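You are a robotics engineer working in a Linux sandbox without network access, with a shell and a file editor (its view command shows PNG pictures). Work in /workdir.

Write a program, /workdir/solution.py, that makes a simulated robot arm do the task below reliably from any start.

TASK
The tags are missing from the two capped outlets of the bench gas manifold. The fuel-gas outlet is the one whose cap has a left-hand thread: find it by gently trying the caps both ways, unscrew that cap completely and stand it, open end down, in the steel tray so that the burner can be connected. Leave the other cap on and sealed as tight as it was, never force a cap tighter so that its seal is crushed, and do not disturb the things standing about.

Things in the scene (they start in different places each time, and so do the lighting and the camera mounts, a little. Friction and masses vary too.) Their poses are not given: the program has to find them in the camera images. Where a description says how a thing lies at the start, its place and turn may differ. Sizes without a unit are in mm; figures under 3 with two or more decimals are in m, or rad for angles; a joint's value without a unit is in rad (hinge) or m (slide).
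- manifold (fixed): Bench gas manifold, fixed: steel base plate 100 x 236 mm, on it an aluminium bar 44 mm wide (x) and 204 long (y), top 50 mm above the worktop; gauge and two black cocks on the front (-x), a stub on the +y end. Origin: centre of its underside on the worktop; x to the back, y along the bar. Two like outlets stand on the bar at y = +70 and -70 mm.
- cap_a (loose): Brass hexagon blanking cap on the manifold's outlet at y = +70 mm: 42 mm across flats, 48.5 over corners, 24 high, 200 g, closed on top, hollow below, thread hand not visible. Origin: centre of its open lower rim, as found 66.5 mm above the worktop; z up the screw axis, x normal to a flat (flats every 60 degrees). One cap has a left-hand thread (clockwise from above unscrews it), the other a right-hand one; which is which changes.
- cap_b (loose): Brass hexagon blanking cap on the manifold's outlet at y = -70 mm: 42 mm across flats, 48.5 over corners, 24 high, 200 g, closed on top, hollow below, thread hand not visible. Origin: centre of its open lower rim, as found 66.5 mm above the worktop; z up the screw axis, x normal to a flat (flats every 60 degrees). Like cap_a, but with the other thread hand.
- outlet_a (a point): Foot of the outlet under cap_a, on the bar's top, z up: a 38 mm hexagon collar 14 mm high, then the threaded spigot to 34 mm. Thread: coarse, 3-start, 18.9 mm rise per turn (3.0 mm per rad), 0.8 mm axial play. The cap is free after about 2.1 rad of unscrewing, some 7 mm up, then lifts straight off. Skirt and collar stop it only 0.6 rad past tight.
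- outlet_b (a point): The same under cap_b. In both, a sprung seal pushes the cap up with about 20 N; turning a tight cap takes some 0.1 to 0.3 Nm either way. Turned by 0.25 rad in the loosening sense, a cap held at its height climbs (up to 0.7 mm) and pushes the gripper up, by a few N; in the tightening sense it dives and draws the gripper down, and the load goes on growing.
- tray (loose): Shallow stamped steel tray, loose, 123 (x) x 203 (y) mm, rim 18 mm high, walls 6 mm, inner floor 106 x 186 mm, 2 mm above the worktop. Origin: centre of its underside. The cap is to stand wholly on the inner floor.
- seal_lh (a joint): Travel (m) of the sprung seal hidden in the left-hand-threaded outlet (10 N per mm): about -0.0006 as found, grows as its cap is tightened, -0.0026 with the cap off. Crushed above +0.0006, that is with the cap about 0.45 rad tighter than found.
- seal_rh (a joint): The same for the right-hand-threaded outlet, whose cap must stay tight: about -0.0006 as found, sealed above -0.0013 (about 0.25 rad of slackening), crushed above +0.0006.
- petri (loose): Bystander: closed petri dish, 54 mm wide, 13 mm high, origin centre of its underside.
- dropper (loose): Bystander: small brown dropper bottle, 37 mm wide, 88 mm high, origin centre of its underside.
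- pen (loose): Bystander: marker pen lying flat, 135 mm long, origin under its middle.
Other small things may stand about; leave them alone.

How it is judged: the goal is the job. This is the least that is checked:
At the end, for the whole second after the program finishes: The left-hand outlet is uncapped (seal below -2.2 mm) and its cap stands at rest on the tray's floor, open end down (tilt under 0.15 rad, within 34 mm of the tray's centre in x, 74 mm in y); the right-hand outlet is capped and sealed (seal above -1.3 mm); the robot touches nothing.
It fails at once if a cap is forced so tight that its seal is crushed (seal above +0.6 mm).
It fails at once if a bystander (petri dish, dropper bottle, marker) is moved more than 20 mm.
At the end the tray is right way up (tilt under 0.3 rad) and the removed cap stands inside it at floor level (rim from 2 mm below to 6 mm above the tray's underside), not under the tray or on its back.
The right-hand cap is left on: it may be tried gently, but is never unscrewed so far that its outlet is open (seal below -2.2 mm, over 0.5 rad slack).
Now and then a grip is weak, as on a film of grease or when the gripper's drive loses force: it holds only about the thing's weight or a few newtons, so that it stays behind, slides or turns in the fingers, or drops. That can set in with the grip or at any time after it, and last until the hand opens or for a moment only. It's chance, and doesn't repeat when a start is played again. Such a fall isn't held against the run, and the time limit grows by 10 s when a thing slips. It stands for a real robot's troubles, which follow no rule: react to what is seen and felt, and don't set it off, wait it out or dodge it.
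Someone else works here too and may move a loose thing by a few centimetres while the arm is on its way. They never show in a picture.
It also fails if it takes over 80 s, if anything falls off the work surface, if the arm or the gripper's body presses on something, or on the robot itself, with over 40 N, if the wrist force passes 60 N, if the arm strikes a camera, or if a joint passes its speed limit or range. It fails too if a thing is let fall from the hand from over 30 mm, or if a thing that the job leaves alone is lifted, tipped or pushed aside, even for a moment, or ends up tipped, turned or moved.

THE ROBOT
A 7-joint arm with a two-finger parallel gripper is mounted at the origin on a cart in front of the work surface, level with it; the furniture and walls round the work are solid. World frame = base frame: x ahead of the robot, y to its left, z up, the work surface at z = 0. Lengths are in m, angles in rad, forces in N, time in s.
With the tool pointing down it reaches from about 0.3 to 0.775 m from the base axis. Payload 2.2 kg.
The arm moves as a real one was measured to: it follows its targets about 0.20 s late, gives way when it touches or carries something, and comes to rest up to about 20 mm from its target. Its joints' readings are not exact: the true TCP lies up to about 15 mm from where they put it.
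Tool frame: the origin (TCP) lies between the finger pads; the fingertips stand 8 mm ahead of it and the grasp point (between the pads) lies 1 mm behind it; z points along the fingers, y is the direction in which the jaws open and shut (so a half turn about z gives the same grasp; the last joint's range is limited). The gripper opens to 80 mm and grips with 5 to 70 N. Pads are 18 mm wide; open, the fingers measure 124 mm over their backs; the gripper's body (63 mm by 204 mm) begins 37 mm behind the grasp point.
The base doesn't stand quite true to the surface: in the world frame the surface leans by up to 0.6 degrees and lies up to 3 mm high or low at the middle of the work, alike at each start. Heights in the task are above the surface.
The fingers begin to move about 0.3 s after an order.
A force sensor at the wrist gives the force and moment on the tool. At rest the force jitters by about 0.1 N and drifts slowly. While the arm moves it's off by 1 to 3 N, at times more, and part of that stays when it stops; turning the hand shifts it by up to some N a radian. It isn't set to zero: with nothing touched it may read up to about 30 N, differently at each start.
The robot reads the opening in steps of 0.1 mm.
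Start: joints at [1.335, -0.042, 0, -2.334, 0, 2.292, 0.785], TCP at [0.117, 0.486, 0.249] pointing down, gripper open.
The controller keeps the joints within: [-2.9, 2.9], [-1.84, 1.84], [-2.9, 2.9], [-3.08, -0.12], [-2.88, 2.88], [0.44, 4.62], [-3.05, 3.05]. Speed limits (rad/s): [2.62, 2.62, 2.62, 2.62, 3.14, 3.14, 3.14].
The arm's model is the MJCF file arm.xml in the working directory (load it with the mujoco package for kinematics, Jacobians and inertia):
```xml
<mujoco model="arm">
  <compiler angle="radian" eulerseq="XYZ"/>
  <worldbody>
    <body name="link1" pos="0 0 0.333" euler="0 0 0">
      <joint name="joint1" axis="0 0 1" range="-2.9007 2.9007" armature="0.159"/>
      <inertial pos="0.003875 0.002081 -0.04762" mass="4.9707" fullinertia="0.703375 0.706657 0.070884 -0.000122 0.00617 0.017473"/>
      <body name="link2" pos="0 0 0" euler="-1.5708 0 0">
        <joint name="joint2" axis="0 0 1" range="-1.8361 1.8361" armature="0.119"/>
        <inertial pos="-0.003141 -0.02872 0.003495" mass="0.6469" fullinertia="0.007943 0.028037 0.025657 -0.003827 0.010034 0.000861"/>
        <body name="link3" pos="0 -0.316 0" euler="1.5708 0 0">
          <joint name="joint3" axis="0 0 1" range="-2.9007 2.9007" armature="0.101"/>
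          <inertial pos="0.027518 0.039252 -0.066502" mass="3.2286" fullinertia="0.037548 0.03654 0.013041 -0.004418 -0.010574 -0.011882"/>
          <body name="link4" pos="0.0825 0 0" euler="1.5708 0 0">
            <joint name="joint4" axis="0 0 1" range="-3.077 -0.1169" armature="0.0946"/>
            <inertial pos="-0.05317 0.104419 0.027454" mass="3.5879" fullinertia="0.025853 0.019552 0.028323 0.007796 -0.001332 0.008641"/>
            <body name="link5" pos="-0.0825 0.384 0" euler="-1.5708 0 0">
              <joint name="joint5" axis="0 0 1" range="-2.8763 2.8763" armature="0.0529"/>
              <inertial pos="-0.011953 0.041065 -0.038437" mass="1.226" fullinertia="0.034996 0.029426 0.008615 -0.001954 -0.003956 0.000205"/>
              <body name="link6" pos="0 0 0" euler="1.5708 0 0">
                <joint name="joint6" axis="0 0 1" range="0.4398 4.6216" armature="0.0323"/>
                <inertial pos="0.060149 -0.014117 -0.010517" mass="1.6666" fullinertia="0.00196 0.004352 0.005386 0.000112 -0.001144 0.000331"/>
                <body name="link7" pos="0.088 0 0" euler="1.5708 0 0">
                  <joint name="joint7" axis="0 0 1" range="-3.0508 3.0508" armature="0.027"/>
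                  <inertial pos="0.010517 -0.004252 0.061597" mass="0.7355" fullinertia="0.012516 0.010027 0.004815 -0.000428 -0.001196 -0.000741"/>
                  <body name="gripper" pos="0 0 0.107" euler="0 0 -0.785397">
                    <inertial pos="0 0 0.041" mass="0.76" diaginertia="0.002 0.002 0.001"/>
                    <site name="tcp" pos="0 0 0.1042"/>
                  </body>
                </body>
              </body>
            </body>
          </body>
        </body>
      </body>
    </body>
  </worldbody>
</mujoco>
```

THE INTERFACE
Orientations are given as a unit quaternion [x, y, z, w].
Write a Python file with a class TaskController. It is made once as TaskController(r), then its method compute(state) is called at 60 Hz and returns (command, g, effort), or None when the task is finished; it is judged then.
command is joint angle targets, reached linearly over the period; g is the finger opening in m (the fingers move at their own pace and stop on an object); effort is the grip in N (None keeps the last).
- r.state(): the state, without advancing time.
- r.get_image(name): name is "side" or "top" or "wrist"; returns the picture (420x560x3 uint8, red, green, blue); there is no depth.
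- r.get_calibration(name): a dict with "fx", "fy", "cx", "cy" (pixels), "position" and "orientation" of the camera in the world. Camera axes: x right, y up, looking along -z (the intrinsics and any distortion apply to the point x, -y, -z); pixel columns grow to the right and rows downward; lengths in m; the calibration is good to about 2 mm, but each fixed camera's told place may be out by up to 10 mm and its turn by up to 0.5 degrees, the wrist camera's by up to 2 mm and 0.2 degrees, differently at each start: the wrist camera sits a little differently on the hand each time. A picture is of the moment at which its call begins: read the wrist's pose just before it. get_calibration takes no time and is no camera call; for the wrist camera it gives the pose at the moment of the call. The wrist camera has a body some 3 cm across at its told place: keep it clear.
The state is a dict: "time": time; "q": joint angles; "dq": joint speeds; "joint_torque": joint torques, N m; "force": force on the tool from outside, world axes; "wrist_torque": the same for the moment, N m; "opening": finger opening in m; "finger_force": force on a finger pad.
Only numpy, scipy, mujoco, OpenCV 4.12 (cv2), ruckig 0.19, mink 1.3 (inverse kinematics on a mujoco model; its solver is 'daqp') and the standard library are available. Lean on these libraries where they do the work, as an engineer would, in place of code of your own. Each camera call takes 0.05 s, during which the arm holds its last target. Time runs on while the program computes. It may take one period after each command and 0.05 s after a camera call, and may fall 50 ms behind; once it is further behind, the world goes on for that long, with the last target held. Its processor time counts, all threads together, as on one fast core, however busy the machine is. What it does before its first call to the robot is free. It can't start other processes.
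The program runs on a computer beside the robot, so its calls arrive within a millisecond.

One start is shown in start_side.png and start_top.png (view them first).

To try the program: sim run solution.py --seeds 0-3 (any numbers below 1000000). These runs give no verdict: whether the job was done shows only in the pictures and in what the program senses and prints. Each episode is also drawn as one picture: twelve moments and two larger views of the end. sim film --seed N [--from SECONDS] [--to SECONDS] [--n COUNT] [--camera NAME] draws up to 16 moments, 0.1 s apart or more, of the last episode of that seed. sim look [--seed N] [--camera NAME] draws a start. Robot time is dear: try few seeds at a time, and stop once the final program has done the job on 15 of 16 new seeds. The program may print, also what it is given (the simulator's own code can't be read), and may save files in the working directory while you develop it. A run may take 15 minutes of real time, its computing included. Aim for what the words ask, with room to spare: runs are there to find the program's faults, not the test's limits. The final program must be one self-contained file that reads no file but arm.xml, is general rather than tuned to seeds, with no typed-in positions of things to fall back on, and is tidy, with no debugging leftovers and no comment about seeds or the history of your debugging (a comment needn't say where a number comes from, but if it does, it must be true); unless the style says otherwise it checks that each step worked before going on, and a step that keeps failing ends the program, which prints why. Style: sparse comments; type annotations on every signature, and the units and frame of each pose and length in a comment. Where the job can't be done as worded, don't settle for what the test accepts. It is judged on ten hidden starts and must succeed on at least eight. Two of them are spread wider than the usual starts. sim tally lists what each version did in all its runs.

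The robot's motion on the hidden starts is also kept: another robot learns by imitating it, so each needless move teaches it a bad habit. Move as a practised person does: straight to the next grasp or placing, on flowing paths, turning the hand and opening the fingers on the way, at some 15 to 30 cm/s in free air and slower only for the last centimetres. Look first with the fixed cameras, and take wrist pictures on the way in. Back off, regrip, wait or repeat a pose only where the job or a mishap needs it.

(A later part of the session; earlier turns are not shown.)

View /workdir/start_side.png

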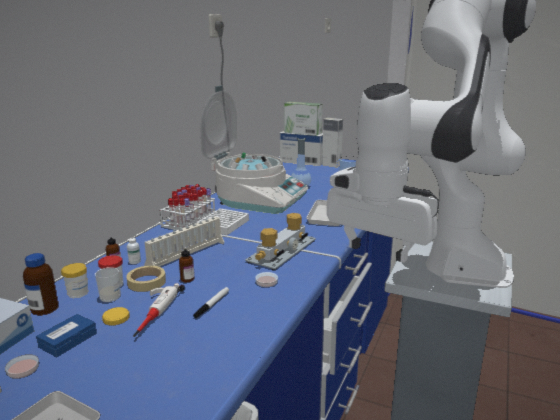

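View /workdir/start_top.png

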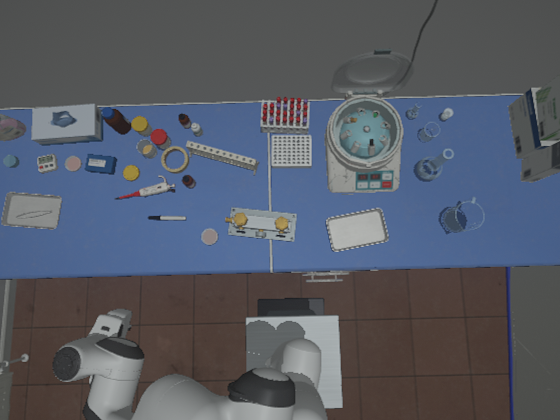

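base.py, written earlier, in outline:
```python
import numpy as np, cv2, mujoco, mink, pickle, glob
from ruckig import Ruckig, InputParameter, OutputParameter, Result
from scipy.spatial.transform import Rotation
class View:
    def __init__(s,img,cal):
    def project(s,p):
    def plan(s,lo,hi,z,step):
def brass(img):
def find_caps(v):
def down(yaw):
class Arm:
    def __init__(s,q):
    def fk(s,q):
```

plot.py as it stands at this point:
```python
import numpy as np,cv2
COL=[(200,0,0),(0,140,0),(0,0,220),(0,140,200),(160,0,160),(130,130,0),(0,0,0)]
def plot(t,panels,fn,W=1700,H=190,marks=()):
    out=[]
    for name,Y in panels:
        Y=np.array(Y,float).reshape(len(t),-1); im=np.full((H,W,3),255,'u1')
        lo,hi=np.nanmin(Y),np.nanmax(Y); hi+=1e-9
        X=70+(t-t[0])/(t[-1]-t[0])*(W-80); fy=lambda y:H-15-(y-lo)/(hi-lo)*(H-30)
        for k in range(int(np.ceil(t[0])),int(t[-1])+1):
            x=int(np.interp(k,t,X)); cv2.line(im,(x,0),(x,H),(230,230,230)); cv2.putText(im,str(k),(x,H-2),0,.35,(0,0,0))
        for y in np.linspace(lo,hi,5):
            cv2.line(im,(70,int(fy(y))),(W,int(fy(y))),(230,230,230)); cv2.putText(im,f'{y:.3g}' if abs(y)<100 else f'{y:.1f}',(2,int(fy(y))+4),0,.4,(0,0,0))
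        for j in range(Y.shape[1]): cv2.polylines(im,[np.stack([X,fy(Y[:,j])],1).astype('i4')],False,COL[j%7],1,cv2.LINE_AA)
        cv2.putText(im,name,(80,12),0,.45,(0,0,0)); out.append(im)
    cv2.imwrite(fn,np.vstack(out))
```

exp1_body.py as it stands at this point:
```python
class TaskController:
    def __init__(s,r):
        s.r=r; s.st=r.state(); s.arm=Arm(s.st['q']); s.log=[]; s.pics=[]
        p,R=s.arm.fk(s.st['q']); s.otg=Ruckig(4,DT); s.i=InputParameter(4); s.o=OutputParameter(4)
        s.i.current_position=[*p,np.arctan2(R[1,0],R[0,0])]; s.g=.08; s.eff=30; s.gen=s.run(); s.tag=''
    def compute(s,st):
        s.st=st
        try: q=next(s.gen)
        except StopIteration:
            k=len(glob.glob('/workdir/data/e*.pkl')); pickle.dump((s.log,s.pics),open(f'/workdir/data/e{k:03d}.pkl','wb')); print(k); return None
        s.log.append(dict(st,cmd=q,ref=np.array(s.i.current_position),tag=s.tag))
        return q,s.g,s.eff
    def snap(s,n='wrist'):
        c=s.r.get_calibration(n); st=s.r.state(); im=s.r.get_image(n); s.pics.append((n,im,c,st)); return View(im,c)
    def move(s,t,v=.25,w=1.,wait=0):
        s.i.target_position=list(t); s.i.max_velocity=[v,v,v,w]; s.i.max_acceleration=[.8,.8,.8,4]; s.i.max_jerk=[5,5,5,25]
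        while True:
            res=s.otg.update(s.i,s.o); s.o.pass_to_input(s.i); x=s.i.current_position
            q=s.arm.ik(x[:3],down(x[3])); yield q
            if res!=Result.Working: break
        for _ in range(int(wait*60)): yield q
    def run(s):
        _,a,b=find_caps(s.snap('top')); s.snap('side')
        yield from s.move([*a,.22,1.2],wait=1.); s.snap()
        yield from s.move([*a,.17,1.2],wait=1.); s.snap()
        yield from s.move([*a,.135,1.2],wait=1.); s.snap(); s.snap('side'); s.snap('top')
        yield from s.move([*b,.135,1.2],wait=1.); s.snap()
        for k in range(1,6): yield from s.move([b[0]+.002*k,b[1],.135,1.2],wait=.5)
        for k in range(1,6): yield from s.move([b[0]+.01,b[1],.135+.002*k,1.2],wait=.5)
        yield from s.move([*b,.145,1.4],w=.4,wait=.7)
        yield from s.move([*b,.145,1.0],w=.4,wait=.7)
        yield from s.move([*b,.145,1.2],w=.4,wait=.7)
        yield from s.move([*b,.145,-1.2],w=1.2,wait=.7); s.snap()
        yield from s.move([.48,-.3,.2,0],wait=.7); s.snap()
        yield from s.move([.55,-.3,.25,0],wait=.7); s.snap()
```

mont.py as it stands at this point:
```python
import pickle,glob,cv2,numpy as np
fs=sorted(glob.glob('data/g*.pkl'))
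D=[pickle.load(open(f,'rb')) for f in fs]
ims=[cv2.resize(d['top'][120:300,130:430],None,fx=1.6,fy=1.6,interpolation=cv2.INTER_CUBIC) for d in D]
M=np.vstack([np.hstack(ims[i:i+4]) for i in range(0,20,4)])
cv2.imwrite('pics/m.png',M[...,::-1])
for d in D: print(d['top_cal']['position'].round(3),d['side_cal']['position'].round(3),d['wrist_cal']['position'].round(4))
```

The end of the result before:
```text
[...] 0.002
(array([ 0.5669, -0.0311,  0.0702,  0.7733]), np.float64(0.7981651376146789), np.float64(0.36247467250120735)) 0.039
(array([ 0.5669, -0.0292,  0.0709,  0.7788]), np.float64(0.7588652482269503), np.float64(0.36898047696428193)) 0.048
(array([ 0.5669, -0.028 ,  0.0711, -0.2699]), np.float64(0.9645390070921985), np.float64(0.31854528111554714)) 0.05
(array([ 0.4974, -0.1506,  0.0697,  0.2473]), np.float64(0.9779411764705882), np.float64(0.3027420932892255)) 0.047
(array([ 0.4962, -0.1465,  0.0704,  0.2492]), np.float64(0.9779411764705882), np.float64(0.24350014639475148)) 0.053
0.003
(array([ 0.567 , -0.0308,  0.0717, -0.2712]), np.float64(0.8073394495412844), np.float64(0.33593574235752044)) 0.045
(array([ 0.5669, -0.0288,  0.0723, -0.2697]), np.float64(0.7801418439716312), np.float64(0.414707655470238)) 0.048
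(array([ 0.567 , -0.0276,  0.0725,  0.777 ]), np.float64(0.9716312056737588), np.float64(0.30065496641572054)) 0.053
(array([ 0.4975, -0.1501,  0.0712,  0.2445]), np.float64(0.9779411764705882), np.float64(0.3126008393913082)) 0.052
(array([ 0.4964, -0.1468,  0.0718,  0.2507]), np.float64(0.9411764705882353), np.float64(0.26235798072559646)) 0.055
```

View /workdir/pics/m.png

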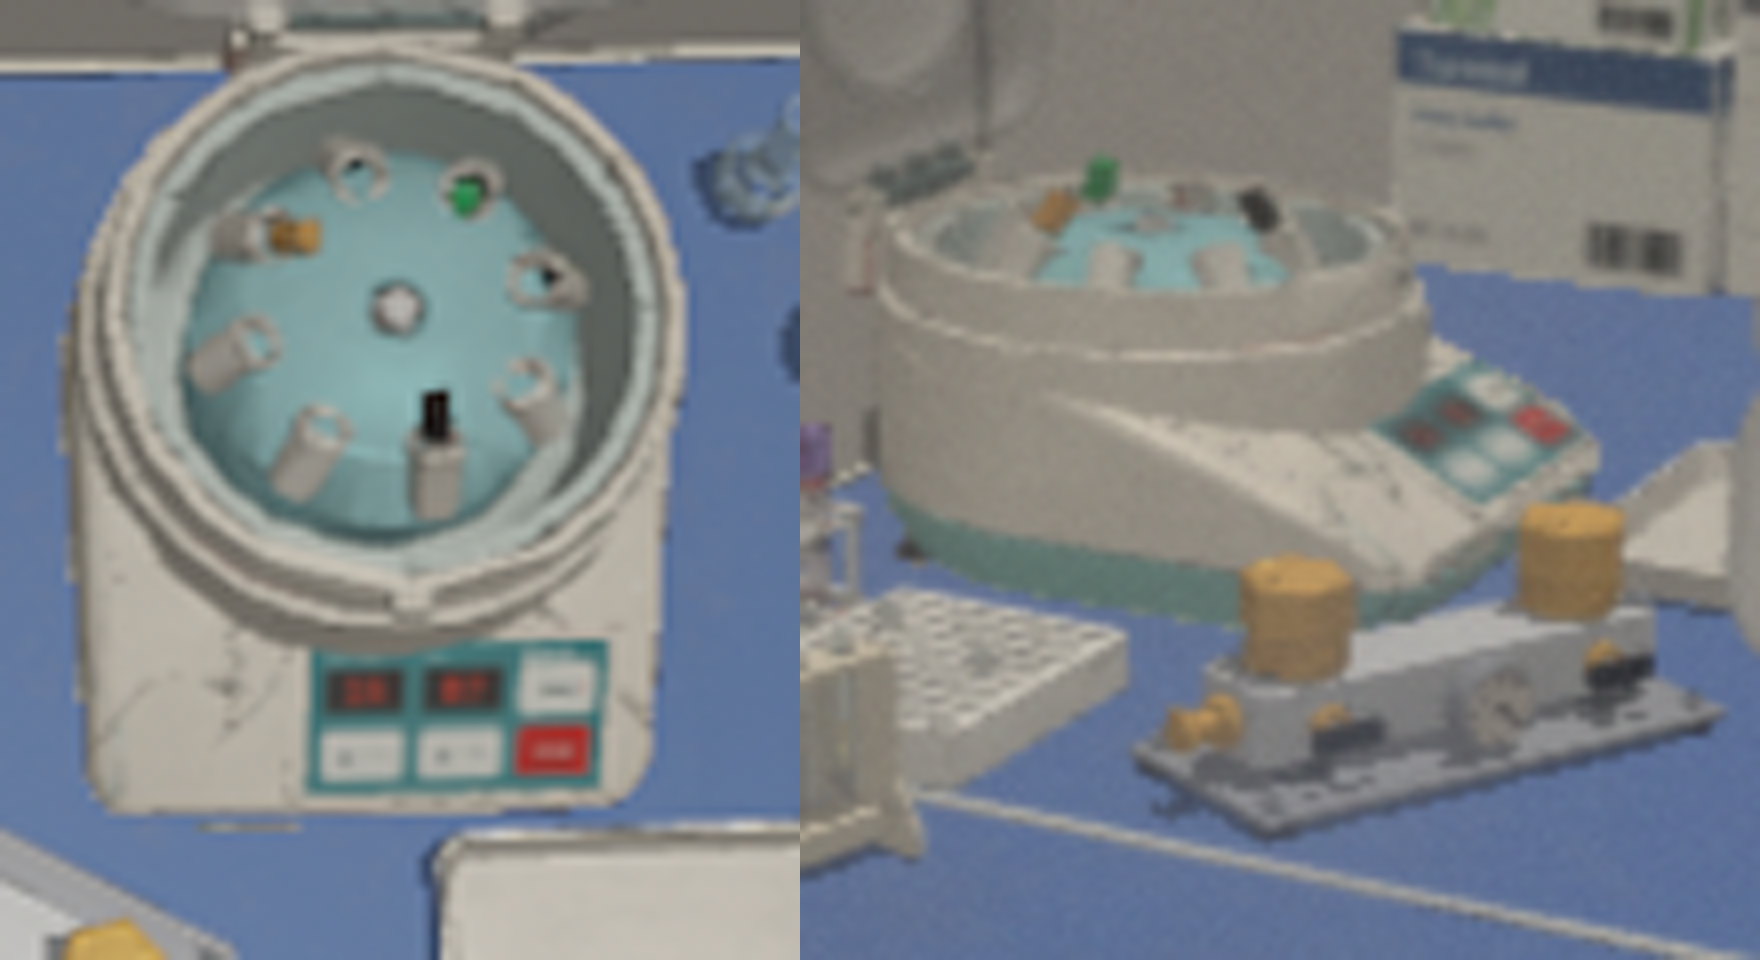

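```bash
cd /workdir; cat > tri.py <<'E'
from base import *
np.set_printoptions(precision=3,suppress=True)
L,P=pickle.load(open('data/e000.pkl','rb'))
T,S=View(*P[0][1:3]),View(*P[1][1:3])
def tri(a,b):
    a=np.array(a)/8+[310,90]-.44;b=(np.array(b)-[800,0])/8+[205,130]-.44
    A=0;y=0
    for v,u in((T,a),(S,b)):
        d=v.rot@np.r_[(u-v.c)/v.f,1];d/=np.linalg.norm(d);M=np.eye(3)-np.outer(d,d);A=A+M;y=y+M@v.pos
    return np.linalg.solve(A,y)
for n,a,b in[('stop',(553,750),(1542,425)),('panel near',(310,792),(1480,503)),('panel far',(315,648),(1375,428)),('hub',(398,310),(1152,218)),('black',(436,400),(1255,195)),('rim front',(410,595),(1405,235)),('nose',(105,805),(1405,585))]: print(n,tri(a,b))
E
python tri.py
cat > simloc.py <<'E'
from base import *
np.set_printoptions(precision=2,suppress=True,linewidth=160)
from collections import deque
class Plant:
    def __init__(s,q):
        s.m=mujoco.MjModel.from_xml_path('arm.xml'); s.m.opt.timestep=DT/16; s.m.opt.gravity[:]=0
        s.m.dof_frictionloss[:]=[.5,.7,.55,.9,.3,.65,.33]; s.m.dof_solimp[:,:2]=.9999; s.m.dof_solref[:,0]=.004; s.d=mujoco.MjData(s.m); s.d.qpos[:]=q; mujoco.mj_forward(s.m,s.d)
        s.h=deque([q]*4,4)
    def step(s,c):
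        s.h.append(c); J=np.zeros((6,7)); mujoco.mj_jacSite(s.m,s.d,J[:3],J[3:],0)
        K=np.diag([40,30,50,25,35,25,10])+J.T@np.diag([400]*3+[15]*3)@J; D=np.diag([4,6,5,5,3,2,1])+J.T@np.diag([37]*3+[2]*3)@J
        for k in range(16):
            c=s.h[0]+(s.h[1]-s.h[0])*k/16
            s.d.qfrc_applied[:]=K@(c-s.d.qpos)-D@s.d.qvel+[0,2.2,0,-1.2,0,-.4,0]; mujoco.mj_step(s.m,s.d)
        return s.d.qpos.copy(),s.d.qvel+np.random.randn(7)*.0015
if __name__=='__main__':
    from plot import plot
    L,P=pickle.load(open('data/e000.pkl','rb')); A=Arm(L[0]['q']); g=lambda k:np.array([l[k] for l in L]); ref=g('cmd');t=np.arange(len(ref))*DT
    pan=[]
    for kp,kd,ki,lag,ff in[(0,0,0,12,0),(0,0,3,12,0),(1,.1,4,12,0),(1.5,.2,6,12,0),(2,.25,8,12,0),(1,.1,4,8,.07)]:
        p=Plant(ref[0]);q=ref[0];dq=0*q;I=0*q;E=[]
        R=np.vstack([[ref[0]]*20,ref])
        for i in range(len(ref)):
            r=R[i+20-lag];dr=(R[i+21-lag]-R[i+19-lag])*30
            I+=ki*DT*(r-q)
            q,dq=p.step(ref[i]+ff*(R[i+20]-R[i+19])*60+kp*(r-q)+kd*(dr-dq)+I); E.append(A.fk(q)[0]-A.fk(R[i+21-lag])[0])
        pan.append((str((kp,kd,ki,lag)),1e3*np.array(E)))
    plot(t,pan,'pics/p.png')
E
python simloc.py
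```

View /workdir/pics/p.png

```text
stop [ 0.593 -0.337  0.051]
panel near [ 0.579 -0.231  0.044]
panel far [ 0.635 -0.233  0.071]
hub [ 0.761 -0.26   0.147]
black [ 0.715 -0.271  0.162]
rim front [ 0.634 -0.257  0.157]
nose [ 0.577 -0.143  0.033]
WARNING: Nan, Inf or huge value in QACC at DOF 1. The simulation is unstable. Time = 6.5656.

WARNING: Nan, Inf or huge value in QACC at DOF 0. The simulation is unstable. Time = 2.1083.
```

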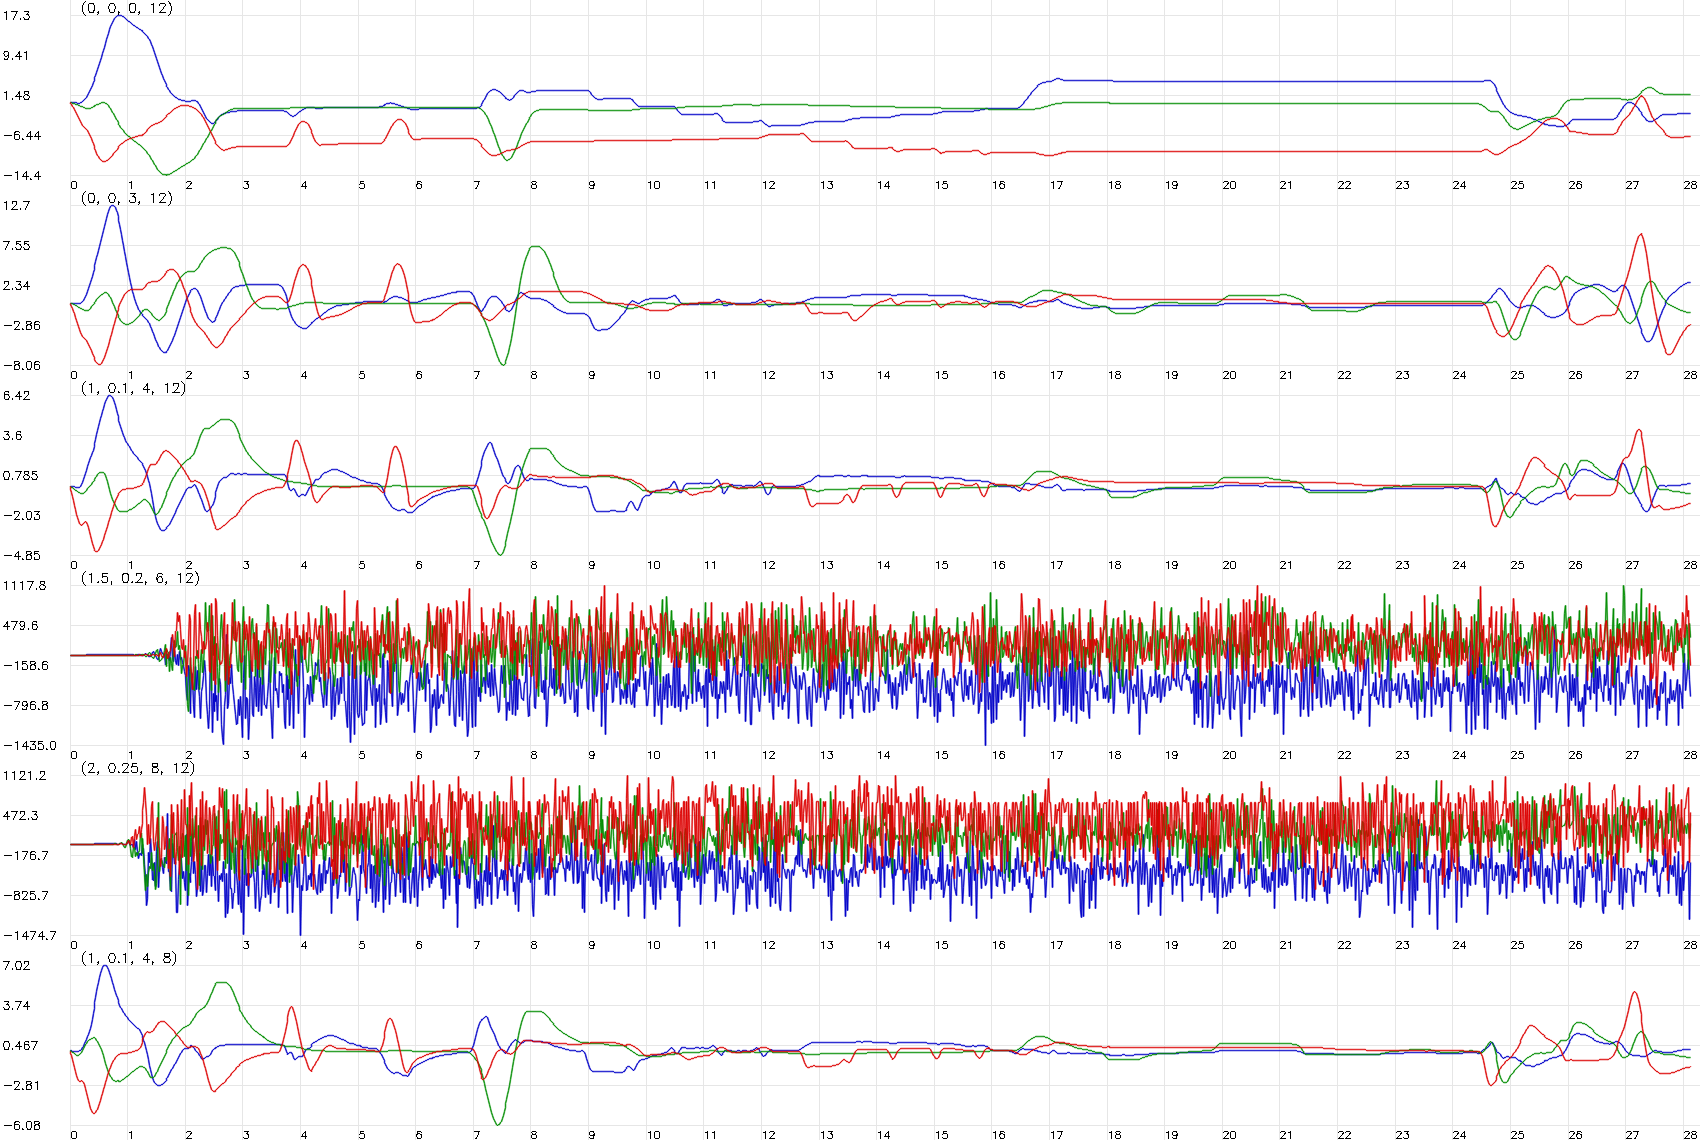

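```bash
cd /workdir; cat > solution.py <<'E'
"""Find the left-hand-threaded cap by feel, unscrew it and stand it in the tray.

Units are m, rad, s and N. Positions are in the world frame unless a comment says otherwise.
A yaw is the angle about world z, anticlockwise from above, of a thing's own x axis.
"""
from collections import deque
from collections.abc import Callable, Generator
from dataclasses import dataclass
from typing import Any

import cv2
import mink
import mujoco
import numpy as np
import ruckig
from scipy.optimize import least_squares
from scipy.spatial.transform import Rotation

cv2.setNumThreads(1)

Array = np.ndarray
Steps = Generator[None, None, Any]  # yields once per control period

DT = 1 / 60  # s
UP = np.array([0.0, 0.0, 1.0])
REACH = (0.3, 0.775)  # m from the base axis
SIXTH = np.pi / 3  # rad between a hexagon's flats

CAP_WIDTH = 0.042  # m across flats
CAP_HEIGHT = 0.024  # m
CAP_SEAT = 0.0665  # m, a tight cap's rim above the worktop
CAP_SPACING = 0.140  # m
LEAD = 0.003  # m of rise per rad
TRAY_HALF = np.array([0.0615, 0.1015])  # m, tray frame
FLOOR_HALF = np.array([0.053, 0.093])  # m, tray frame
TRAY_RIM = 0.018  # m above the worktop
TRAY_FLOOR = 0.002  # m above the worktop

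GRASP_HEIGHT = 0.0135  # m, TCP above the rim of the cap it holds
OPEN = 0.068  # m between the pads
GRIP = 45.0  # N
TRY_ANGLE = 0.16  # rad each way
FREE_ANGLE = 2.4  # rad of unscrewing, with margin
ATTEMPTS = 4


class Failure(Exception):
    """The job can't go on."""


class Slip(Exception):
    """The grip did not hold."""


def rot_z(yaw: float) -> Array:
    c, s = np.cos(yaw), np.sin(yaw)
    return np.array([[c, -s, 0.0], [s, c, 0.0], [0.0, 0.0, 1.0]])


def nearest(angle: float, to: float, period: float) -> float:
    """The equivalent of `angle`, modulo `period`, that lies closest to `to`."""
    return angle + period * round((to - angle) / period)


def level_distance(a: Array, b: Array) -> float:
    return float(np.linalg.norm(a[:2] - b[:2]))


# ---------------------------------------------------------------- vision

@dataclass
class Cap:
    pos: Array  # m, world: centre of the rim
    yaw: float = 0.0  # rad, world, not wrapped: normal of one flat
    found_yaw: float | None = None  # rad, world: that normal before the cap was touched
    collar: Array | None = None  # (x, y, z, yaw), m and rad, world: rim's seat while on the outlet


@dataclass
class Tray:
    pos: Array  # m, world: centre of the underside
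    yaw: float  # rad, world


class View:
    """A picture and the camera that took it."""

    def __init__(self, image: Array, calibration: dict[str, Any]) -> None:
        self.pos = np.array(calibration["position"])  # m, world
        self.rot = Rotation.from_quat(calibration["orientation"]).as_matrix() * [1, -1, -1]
        self.focal = np.array([calibration["fx"], calibration["fy"]])
        self.centre = np.array([calibration["cx"], calibration["cy"]])
        red, green, blue = cv2.split(image.astype(np.float32))
        warmth = (red - blue) / (red + blue + 10)  # unchanged by shadow
        self.brass = ((warmth > 0.24) & (green - blue > 0.45 * (red - blue))).astype(np.uint8)
        self.worktop = warmth < -0.12
        self.dark = green < 72
        self.steel = (np.abs(warmth) < 0.12) & ~self.dark

    def project(self, points: Array) -> Array:
        """World points (m) to pixels."""
        local = (points - self.pos) @ self.rot
        return local[..., :2] / np.maximum(local[..., 2:], 1e-3) * self.focal + self.centre

    def unproject(self, pixel: Array, z: float) -> Array:
        """The world point (m) at height z that a pixel shows."""
        ray = self.rot @ np.append((pixel - self.centre) / self.focal, 1.0)
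        return self.pos + ray * (z - self.pos[2]) / ray[2]

    def sample(self, layer: Array, points: Array) -> Array:
        """An image layer at a grid of world points (m); zero outside the picture."""
        pixels = self.project(points).astype(np.float32)
        return cv2.remap(layer.astype(np.float32), pixels, None, cv2.INTER_LINEAR)


def grid(centre: Array, half: tuple[float, float], step: float) -> Array:
    """A level grid of points (m) about a centre, indexed [x, y]."""
    x, y = (np.arange(-round(h / step), round(h / step) + 1) * step for h in half)
    return centre + np.stack(np.meshgrid(x, y, [0.0], indexing="ij"), -1)[:, :, 0]


def reachable_grid(z: float, step: float) -> tuple[Array, Array]:
    """A grid (m, world) over the area ahead of the robot, and which points it can reach."""
    points = grid(np.array([0.5, 0.0, z]), (0.36, 0.8), step)
    radius = np.linalg.norm(points[..., :2], axis=-1)
    return points, (radius > REACH[0]) & (radius < REACH[1])


def brass_discs(view: View, z: float) -> list[tuple[float, Array]]:
    """Score and place (m, world) of the cap-sized brass patches at height z."""
    step = 0.003  # m
    points, reachable = reachable_grid(z, step)
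    radius = np.linalg.norm(grid(np.zeros(3), (0.036, 0.036), step), axis=-1)
    disc, ring = radius < CAP_WIDTH / 2, (radius > 0.028) & (radius < 0.036)
    score = cv2.filter2D(view.sample(view.brass, points), -1, disc / disc.sum() - ring / ring.sum())
    peaks = (score == cv2.dilate(score, np.ones((11, 11)))) & (score > 0.5) & reachable
    return list(zip(score[peaks], points[peaks]))


def find_caps(view: View) -> list[Cap]:
    """Both caps in the top picture, the robot's left one first."""
    discs = brass_discs(view, CAP_SEAT + CAP_HEIGHT)
    pairs = [(s + t - 20 * miss, a, b) for s, a in discs for t, b in discs
             if a[1] > b[1] and (miss := abs(level_distance(a, b) - CAP_SPACING)) < 0.012]
    if not pairs:
        raise Failure("no pair of brass caps in the top picture")
    _, a, b = max(pairs, key=lambda pair: pair[0])
    bar = np.arctan2(a[1] - b[1], a[0] - b[0])
    return [Cap(p - CAP_HEIGHT * UP, collar=np.append(p - CAP_HEIGHT * UP, bar)) for p in (a, b)]


def match_tray(view: View, points: Array, step: float, yaws: Array, prior: Array) -> tuple[Tray, float]:
    """The best tray outline on a grid (m, world) at rim height: steel inside, worktop around."""
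    layer = view.sample(view.steel, points) - view.sample(view.worktop, points)
    local = grid(np.zeros(3), (0.13, 0.13), step)
    best = (-np.inf, points[0, 0], 0.0)
    for yaw in yaws:
        beyond = (np.abs(local @ rot_z(yaw))[..., :2] - TRAY_HALF).max(-1)
        inside, border = beyond < 0, (beyond > 0) & (beyond < 0.014)
        kernel = (inside / inside.sum() - border / border.sum()) / 2
        score = cv2.filter2D(layer, -1, kernel, borderType=cv2.BORDER_CONSTANT) + prior
        cell = np.unravel_index(score.argmax(), score.shape)
        if score[cell] > best[0]:
            best = (score[cell], points[cell], yaw)
    return Tray(best[1] - TRAY_RIM * UP, best[2]), best[0]


def find_tray(view: View, caps: list[Cap]) -> Tray:
    step = 0.005  # m
    points, reachable = reachable_grid(TRAY_RIM, step)
    manifold = (caps[0].pos + caps[1].pos) / 2
    allowed = reachable & (np.linalg.norm((points - manifold)[..., :2], axis=-1) > 0.11)
    tray, score = match_tray(view, points, step, np.arange(-1.5, 1.6, 0.125), allowed - 1.0)
    if score < 0.5:
        raise Failure("no tray in the top picture")
    return tray


def refit_tray(view: View, tray: Tray) -> Tray | None:
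    """The tray in a wrist picture, near where it was last seen."""
    step = 0.004  # m
    points = grid(tray.pos + TRAY_RIM * UP, (0.18, 0.2), step)
    prior = -0.6 * np.linalg.norm((points - tray.pos)[..., :2], axis=-1)
    seen, score = match_tray(view, points, step, tray.yaw + np.linspace(-0.3, 0.3, 9), prior)
    return seen if score > 0.45 else None


def hex_prism(rings: list[tuple[float, float]]) -> Array:
    """Corners of a stack of hexagons, each (width across flats, height) in m."""
    angles = SIXTH * (np.arange(6) + 0.5)
    unit = np.stack([np.cos(angles), np.sin(angles), np.zeros(6)], 1) / np.sqrt(3)
    return np.vstack([unit * width + z * UP for width, z in rings])


# m, from the centre of a tight cap's rim
CAP_SHAPE = hex_prism([(CAP_WIDTH, 0.0), (CAP_WIDTH, CAP_HEIGHT - 0.002), (0.038, CAP_HEIGHT)])
COLLAR_SHAPE = hex_prism([(0.038, -0.0165), (0.038, -0.0025)])


def hull_distance(pixels: Array, corners: Array) -> Array:
    """How far pixels lie outside the convex hull of some corners."""
    hull = corners[cv2.convexHull(corners.astype(np.float32), returnPoints=False)[:, 0]]
    normals = (np.roll(hull, -1, 0) - hull)[:, ::-1] * [1, -1]
    normals /= np.linalg.norm(normals, axis=1, keepdims=True)
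    return (pixels @ normals.T - (hull * normals).sum(1)).max(1)


def fit_cap(view: View, cap: Cap, radius: float = 0.035) -> Array | None:
    """Fit an upright cap to the brass outline within `radius` (m) of where it's expected.

    Returns its (x, y, z, yaw), m and rad, world, or None if no outline there fits.
    """
    mask = cv2.morphologyEx(view.brass, cv2.MORPH_OPEN, np.ones((5, 5)))
    outlines = []
    for contour in cv2.findContours(mask, cv2.RETR_EXTERNAL, cv2.CHAIN_APPROX_NONE)[0]:
        m = cv2.moments(contour)
        if m["m00"] > 1500:
            middle = view.unproject(np.array([m["m10"], m["m01"]]) / m["m00"], cap.pos[2] + 0.008)
            if level_distance(middle, cap.pos) < radius:
                outlines.append((m["m00"], middle - 0.008 * UP, contour[:, 0]))
    if not outlines:
        return None
    _, start, outline = max(outlines, key=lambda o: o[0])
    uncut = ((outline > 1) & (outline < np.array(mask.shape[::-1]) - 2)).all(1)
    if uncut.mean() < 0.85:
        return None
    pixels = outline[uncut][::len(outline) // 90].astype(float)
    if cap.collar is not None:
        risen = LEAD * max(cap.found_yaw - cap.yaw, 0.0) if cap.found_yaw is not None else 0.0
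        collar = COLLAR_SHAPE @ rot_z(cap.collar[3]).T - risen * UP

    def misfit(x: Array) -> Array:
        distance = hull_distance(pixels, view.project(CAP_SHAPE @ rot_z(x[3]).T + x[:3]))
        if cap.collar is not None:
            distance = np.minimum(distance, hull_distance(pixels, view.project(collar + x[:3])))
        return distance + 0.5  # the outline runs through the last pixels inside

    def solve(x: Array, scale: float, steps: int) -> Any:
        return least_squares(misfit, x, loss="cauchy", f_scale=scale, max_nfev=steps,
                             x_scale=[1e-3, 1e-3, 1e-3, 0.05])

    rough = min((solve(np.append(start, yaw), 3.0, 6) for yaw in SIXTH * np.arange(3) / 3),
                key=lambda fit: fit.cost)
    fit = solve(rough.x, 0.8, 10)
    return fit.x if np.mean(np.abs(fit.fun) < 1.2) > 0.62 else None


# ---------------------------------------------------------------- motion

class Arm:
    """Moves the downward-pointing TCP along jerk-limited paths. A pose is (x, y, z, yaw), world."""

    LAG = 0.2  # s by which the arm trails its targets
    KP, KD, KI = 0.8, 0.05, 3.0  # outer joint loop against sag and friction

    def __init__(self, state: dict[str, Any]) -> None:
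        self.model = mujoco.MjModel.from_xml_path("arm.xml")
        self.data = mujoco.MjData(self.model)
        self.ik = mink.Configuration(self.model, np.array(state["q"]))
        self.tcp_task = mink.FrameTask("tcp", "site", position_cost=1.0, orientation_cost=0.5)
        self.elbow_task = mink.PostureTask(self.model, cost=[0, 0, 0.05, 0, 0, 0, 0])
        self.elbow_task.set_target(np.zeros(7))
        self.planner = ruckig.Ruckig(4)
        self.path: ruckig.Trajectory | None = None
        self.path_start = 0.0
        self.pose = np.array([0.0, 0.0, 0.0, state["q"][0]])  # from the joint readings
        self.sense(state)
        self.goal = self.pose.copy()
        self.give = np.zeros(3)  # m, world: added to the path to yield to forces
        self.history = deque([(self.time - DT, self.ik.q), (self.time, self.ik.q)], maxlen=30)
        self.integral = np.zeros(7)
        self.in_contact = False

    def sense(self, state: dict[str, Any]) -> None:
        self.time, self.q, self.dq = state["time"], np.array(state["q"]), np.array(state["dq"])
        self.data.qpos[:] = self.q
        mujoco.mj_kinematics(self.model, self.data)
        rot = self.data.site("tcp").xmat.reshape(3, 3)
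        yaw = nearest(np.arctan2(rot[1, 0], rot[0, 0]), self.pose[3], 2 * np.pi)
        self.pose = np.append(self.data.site("tcp").xpos, yaw)

    def planned(self, ahead: float = 0.0) -> Array:
        """Pose, velocity and acceleration on the path, `ahead` seconds from now."""
        if self.path is None:
            return np.array([self.goal, np.zeros(4), np.zeros(4)])
        return np.array(self.path.at_time(min(self.time + ahead - self.path_start, self.path.duration)))

    def time_left(self) -> float:
        """Seconds until the arm, not its target, reaches the end of the path."""
        duration = self.path.duration if self.path is not None else 0.0
        return self.path_start + duration + self.LAG - self.time

    def aim(self, pos: Array, yaw: float, speed: float, spin: float = 1.5, straight: bool = True) -> None:
        """Bend the path towards a new goal (m, world); unless straight, no axis waits for another."""
        now = self.planned()
        self.goal = np.append(pos, yaw)
        way = np.abs(self.goal - now[0])[:3]
        share = np.maximum(way / (np.linalg.norm(way) + 1e-9), 0.3) if straight else np.ones(3)
        request = ruckig.InputParameter(4)
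        request.current_position, request.current_velocity, request.current_acceleration = now.tolist()
        request.target_position = self.goal.tolist()
        request.max_velocity = [*(speed * share), spin]
        request.max_acceleration = [0.7, 0.7, 0.7, 4.0]
        request.max_jerk = [5.0, 5.0, 5.0, 30.0]
        request.synchronization = ruckig.Synchronization.Phase if straight else ruckig.Synchronization.No
        self.path, self.path_start = ruckig.Trajectory(4), self.time
        self.planner.calculate(request, self.path)

    def command(self, ahead: float) -> Array:
        """Joint targets for the path `ahead` seconds from now."""
        pose = self.planned(ahead)[0]
        rot = mink.SO3.from_matrix(rot_z(pose[3]) * [1, -1, -1])
        self.tcp_task.set_target(mink.SE3.from_rotation_and_translation(rot, pose[:3] + self.give))
        for _ in range(2):
            move = mink.solve_ik(self.ik, [self.tcp_task, self.elbow_task], 1.0, "daqp", 1e-6, limits=[])
            self.ik.integrate_inplace(move, 1.0)
        self.history.append((self.time + ahead, self.ik.q))
        times, joints = (np.array(column) for column in zip(*self.history))
        moments = self.time - self.LAG + np.array([-DT, 0.0, DT])
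        before, due, after = np.array([np.interp(moments, times, joint) for joint in joints.T]).T
        error = due - self.q
        free = np.arange(7) >= (6 if self.in_contact else 0)  # in contact only the last joint integrates
        self.integral = np.clip(self.integral + self.KI * DT * error * free, -0.08, 0.08)
        damping = self.KD * ((after - before) / (2 * DT) - self.dq)
        targets = self.ik.q + self.KP * error + damping + self.integral
        return np.clip(targets, self.model.jnt_range[:, 0] + 0.03, self.model.jnt_range[:, 1] - 0.03)


# ---------------------------------------------------------------- the job

class TaskController:
    def __init__(self, r: Any) -> None:
        self.robot = r
        self.state = r.state()
        self.arm = Arm(self.state)
        self.forces = deque([np.array(self.state["force"])], maxlen=6)
        self.tare = self.forces[0]
        self.opening = OPEN
        self.ahead = DT
        self.last_picture = -np.inf
        self.job = self.work()

    def compute(self, state: dict[str, Any]) -> tuple[Array, float, float] | None:
        self.state = state
        self.arm.sense(state)
        self.forces.append(np.array(state["force"]))
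        try:
            next(self.job)
        except StopIteration:
            return None
        except Failure as reason:
            print(f"Stopped: {reason}")
            return None
        return self.arm.command(self.ahead), self.opening, GRIP

    def force(self) -> Array:
        return np.mean(self.forces, 0) - self.tare

    def look(self, camera: str) -> Steps:
        self.ahead = DT + 0.025  # s: the target is held during the call, so lead it by half of that
        yield
        self.ahead = DT
        calibration = self.robot.get_calibration(camera)
        view = View(self.robot.get_image(camera), calibration)
        self.arm.sense(self.robot.state())
        self.last_picture = self.arm.time
        return view

    def wait(self, seconds: float) -> Steps:
        end = self.arm.time + seconds
        while self.arm.time < end:
            yield

    def finish(self, extra: float = 0.0) -> Steps:
        while self.arm.time_left() > -extra:
            yield

    def reach(self, cap: Cap, yaw: float, hover: float) -> Steps:
        arm = self.arm
        seen = False
        falling = False
        arm.aim(cap.pos + (GRASP_HEIGHT + hover) * UP, yaw, 0.28)
        while True:
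            above = arm.pose[2] - cap.pos[2] - GRASP_HEIGHT
            if seen and above < 0.035:
                break
            update = False
            if level_distance(arm.pose, cap.pos) < 0.8 * above and arm.time - self.last_picture > 0.2:
                fit = fit_cap((yield from self.look("wrist")), cap)
                print(round(arm.time,2), round(above,3), fit)
                if fit is not None:
                    cap.pos, cap.yaw, seen, update = fit[:3], nearest(fit[3], cap.yaw, SIXTH), True, True
                    yaw = nearest(cap.yaw, yaw, SIXTH)
            if seen and not falling and level_distance(arm.planned()[0], cap.pos) < 0.03:
                falling = update = True
            if update and falling:
                arm.aim(cap.pos + GRASP_HEIGHT * UP, yaw, 0.10, straight=False)
            elif update:
                arm.aim(cap.pos + (GRASP_HEIGHT + hover) * UP, yaw, 0.28, straight=False)
            if arm.time_left() < -1.5:
                raise Failure("cap not seen")
            yield
        cap.found_yaw = cap.yaw
        yield from self.finish(-0.1)
        self.opening = 0.0
        yield from self.wait(0.3)
        self.tare = np.mean(self.forces, 0)
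        arm.in_contact = True
        yield from self.wait(0.8)

    def work(self) -> Steps:
        arm = self.arm
        view = yield from self.look("top")
        caps = find_caps(view)
        tray = find_tray(view, caps)
        print(caps, tray)
        for cap in caps:
            yield from self.reach(cap, 1.3, 0.08)
            g = arm.goal.copy()
            for d in (-0.18, 0.18, 0):
                arm.aim(g[:3], g[3] + d, 0.1, 0.5)
                yield from self.finish(0.3)
            yield from self.look("wrist")
            self.opening = OPEN
            yield from self.wait(0.7)
            arm.in_contact = False
            arm.aim(g[:3] + 0.06 * UP, g[3], 0.2)
            yield from self.finish()
            print('after', fit_cap((yield from self.look("wrist")), cap))
E
cat > devtail.py <<'E'

import pickle as _pk, glob as _gl, time as _tm
np.set_printoptions(precision=4,suppress=True,linewidth=200)
class _R:
    def __init__(s,r): s.r=r; s.pics=[]
    def state(s): return s.r.state()
    def get_calibration(s,n): return s.r.get_calibration(n)
    def get_image(s,n):
        c=s.r.get_calibration(n); st=s.r.state(); im=s.r.get_image(n); s.pics.append((n,im,c,st)); return im
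_T=TaskController
class TaskController(_T):
    def __init__(s,r):
        s._r=_R(r); s._log=[]; super().__init__(s._r)
    def compute(s,st):
        t0=_tm.process_time()
        try: out=super().compute(st)
        except Exception:
            import traceback; print(traceback.format_exc()); out=None
        if out is None:
            k=len(_gl.glob('/workdir/data/e*.pkl')); import os
            while True:
                try: fd=os.open(f'/workdir/data/e{k:03d}.pkl',os.O_CREAT|os.O_EXCL|os.O_WRONLY); break
                except FileExistsError: k+=1
            with os.fdopen(fd,'wb') as f: _pk.dump((s._log,s._r.pics),f)
            print('log',k,'t',round(st['time'],2),'max cpu',round(max(l['cpu'] for l in s._log[3:]),3))
        else: s._log.append(dict(st,cmd=out[0],g=out[1],pose=s.arm.pose.copy(),ref=s.arm.planned()[0],give=s.arm.give.copy(),tare=s.tare.copy(),cpu=_tm.process_time()-t0))
        return out
E
cat > show.py <<'E'
import sys,pickle,numpy as np,cv2
from plot import plot
L,P=pickle.load(open(f'data/e{int(sys.argv[1]):03d}.pkl','rb'))
t0,t1=(float(sys.argv[2]),float(sys.argv[3])) if len(sys.argv)>3 else (0,999)
L=[l for l in L if t0<=l['time']<=t1]; g=lambda k:np.array([l[k] for l in L]); t=g('time'); x=g('pose'); r=g('ref')
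rd=np.stack([np.interp(t-.2,t,r[:,i]) for i in range(4)],1)
v=np.linalg.norm(np.gradient(x[:,:3],t,axis=0),axis=1)
plot(t,[('z mm',1e3*x[:,2]),('speed',v),('yaw',np.c_[x[:,3],rd[:,3]]),('err mm',1e3*(x-rd)[:,:3]),('F',g('force')-g('tare')),('T',g('wrist_torque')-g('wrist_torque')[0]),('open mm, finger N',np.c_[1e3*g('opening'),g('finger_force')])],'pics/p.png',H=170)
ims=[cv2.putText(cv2.resize(p[1],(373,280)),f"{p[3]['time']:.2f}",(5,20),0,.6,(255,255,0),2) for p in P if t0<=p[3]['time']<=t1][:30]
if ims:
    ims+=[0*ims[0]]*(-len(ims)%5); cv2.imwrite('pics/m.png',np.vstack([np.hstack(ims[i:i+5]) for i in range(0,len(ims),5)])[...,::-1])
E
cat > t_top.py <<'E'
from solution import *
import pickle,glob,time,solution
np.set_printoptions(precision=3,suppress=True)
mt=solution.match_tray
def w(*a):
    r=mt(*a); print('  score',round(float(r[1]),2),end=' '); return r
solution.match_tray=w
ims=[]
for f in sorted(glob.glob('data/g*.pkl')):
    d=pickle.load(open(f,'rb')); t=time.time(); v=View(d['top'],d['top_cal']); c=find_caps(v); tr=find_tray(v,c); print(c[0].pos[:2],c[1].pos[:2],tr.pos[:2],round(tr.yaw,2),round(time.time()-t,3),[round(float(s),2) for s,_ in brass_discs(v,.09)])
    im=cv2.resize(d['top'],None,fx=1.5,fy=1.5)
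    cv2.polylines(im,[((v.project(np.array([[1,1,0],[1,-1,0],[-1,-1,0],[-1,1,0]])*[*TRAY_HALF,0]@rot_z(tr.yaw).T+tr.pos+.018*UP)+.5)*1.5).astype('i4')],True,(255,0,0))
    for k in c: cv2.circle(im,((v.project(k.pos+.024*UP)+.5)*1.5).astype(int),2,(255,0,0),-1)
    ims.append(im[220:420,300:680])
cv2.imwrite('pics/m.png',np.vstack([np.hstack(ims[i:i+4]) for i in range(0,20,4)])[...,::-1])
E
python t_top.py
```

View /workdir/pics/m.png

```text
  score 0.91 [0.449 0.159] [0.446 0.021] [ 0.39  -0.215] 0.0 0.189 [0.94, 0.9]
  score 0.79 [0.491 0.165] [0.566 0.051] [ 0.515 -0.375] 0.25 0.193 [0.9, 0.93]
  score 0.85 [0.536 0.144] [0.56  0.009] [ 0.415 -0.285] 0.25 0.148 [0.89, 0.93]
  score 0.9 [0.524 0.081] [ 0.446 -0.036] [ 0.4  -0.37] -0.12 0.186 [0.93, 0.88]
  score 0.9 [0.491 0.102] [ 0.485 -0.036] [ 0.455 -0.295] 0.12 0.157 [0.93, 0.86]
  score 0.95 [0.578 0.105] [ 0.527 -0.021] [ 0.45 -0.38] 0.0 0.17 [0.91, 0.88]
  score 0.92 [0.449 0.027] [ 0.455 -0.111] [ 0.43  -0.325] 0.12 0.191 [0.91, 0.92]
  score 0.91 [0.551 0.156] [0.557 0.021] [ 0.42  -0.285] -0.25 0.187 [0.87, 0.93]
  score 0.89 [0.509 0.219] [0.539 0.084] [ 0.435 -0.38 ] -0.25 0.154 [0.87, 0.92]
  score 0.85 [0.455 0.141] [0.524 0.021] [ 0.5   -0.275] 0.12 0.143 [0.9, 0.93]
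  score 0.87 [ 0.56  -0.015] [ 0.491 -0.135] [ 0.5   -0.395] 0.0 0.164 [0.94, 0.88]
  score 0.87 [0.464 0.099] [ 0.449 -0.039] [ 0.485 -0.35 ] 0.0 0.157 [0.93, 0.89]
  score 0.89 [0.512 0.213] [0.497 0.075] [ 0.48  -0.335] -0.25 0.211 [0.91, 0.88]
  score 0.91 [0.473 0.18 ] [0.482 0.042] [ 0.44 -0.28] 0.12 0.223 [0.86, 0.95]
  score 0.86 [0.467 0.129] [0.539 0.012] [ 0.48 -0.41] 0.12 0.212 [0.9, 0.94]
  score 0.71 [0.464 0.021] [ 0.398 -0.102] [ 0.505 -0.31 ] 0.25 0.213 [0.94, 0.88]
  score 0.9 [0.539 0.033] [ 0.485 -0.096] [ 0.425 -0.37 ] 0.12 0.202 [0.65, 0.8]
  score 0.85 [0.41  0.198] [0.416 0.06 ] [ 0.455 -0.255] -0.12 0.174 [0.9, 0.96]
  score 0.9 [0.554 0.135] [0.503 0.009] [ 0.415 -0.395] 0.25 0.174 [0.93, 0.88]
  score 0.88 [0.56 0.18] [0.509 0.051] [ 0.505 -0.305] 0.12 0.175 [0.94, 0.86]
```

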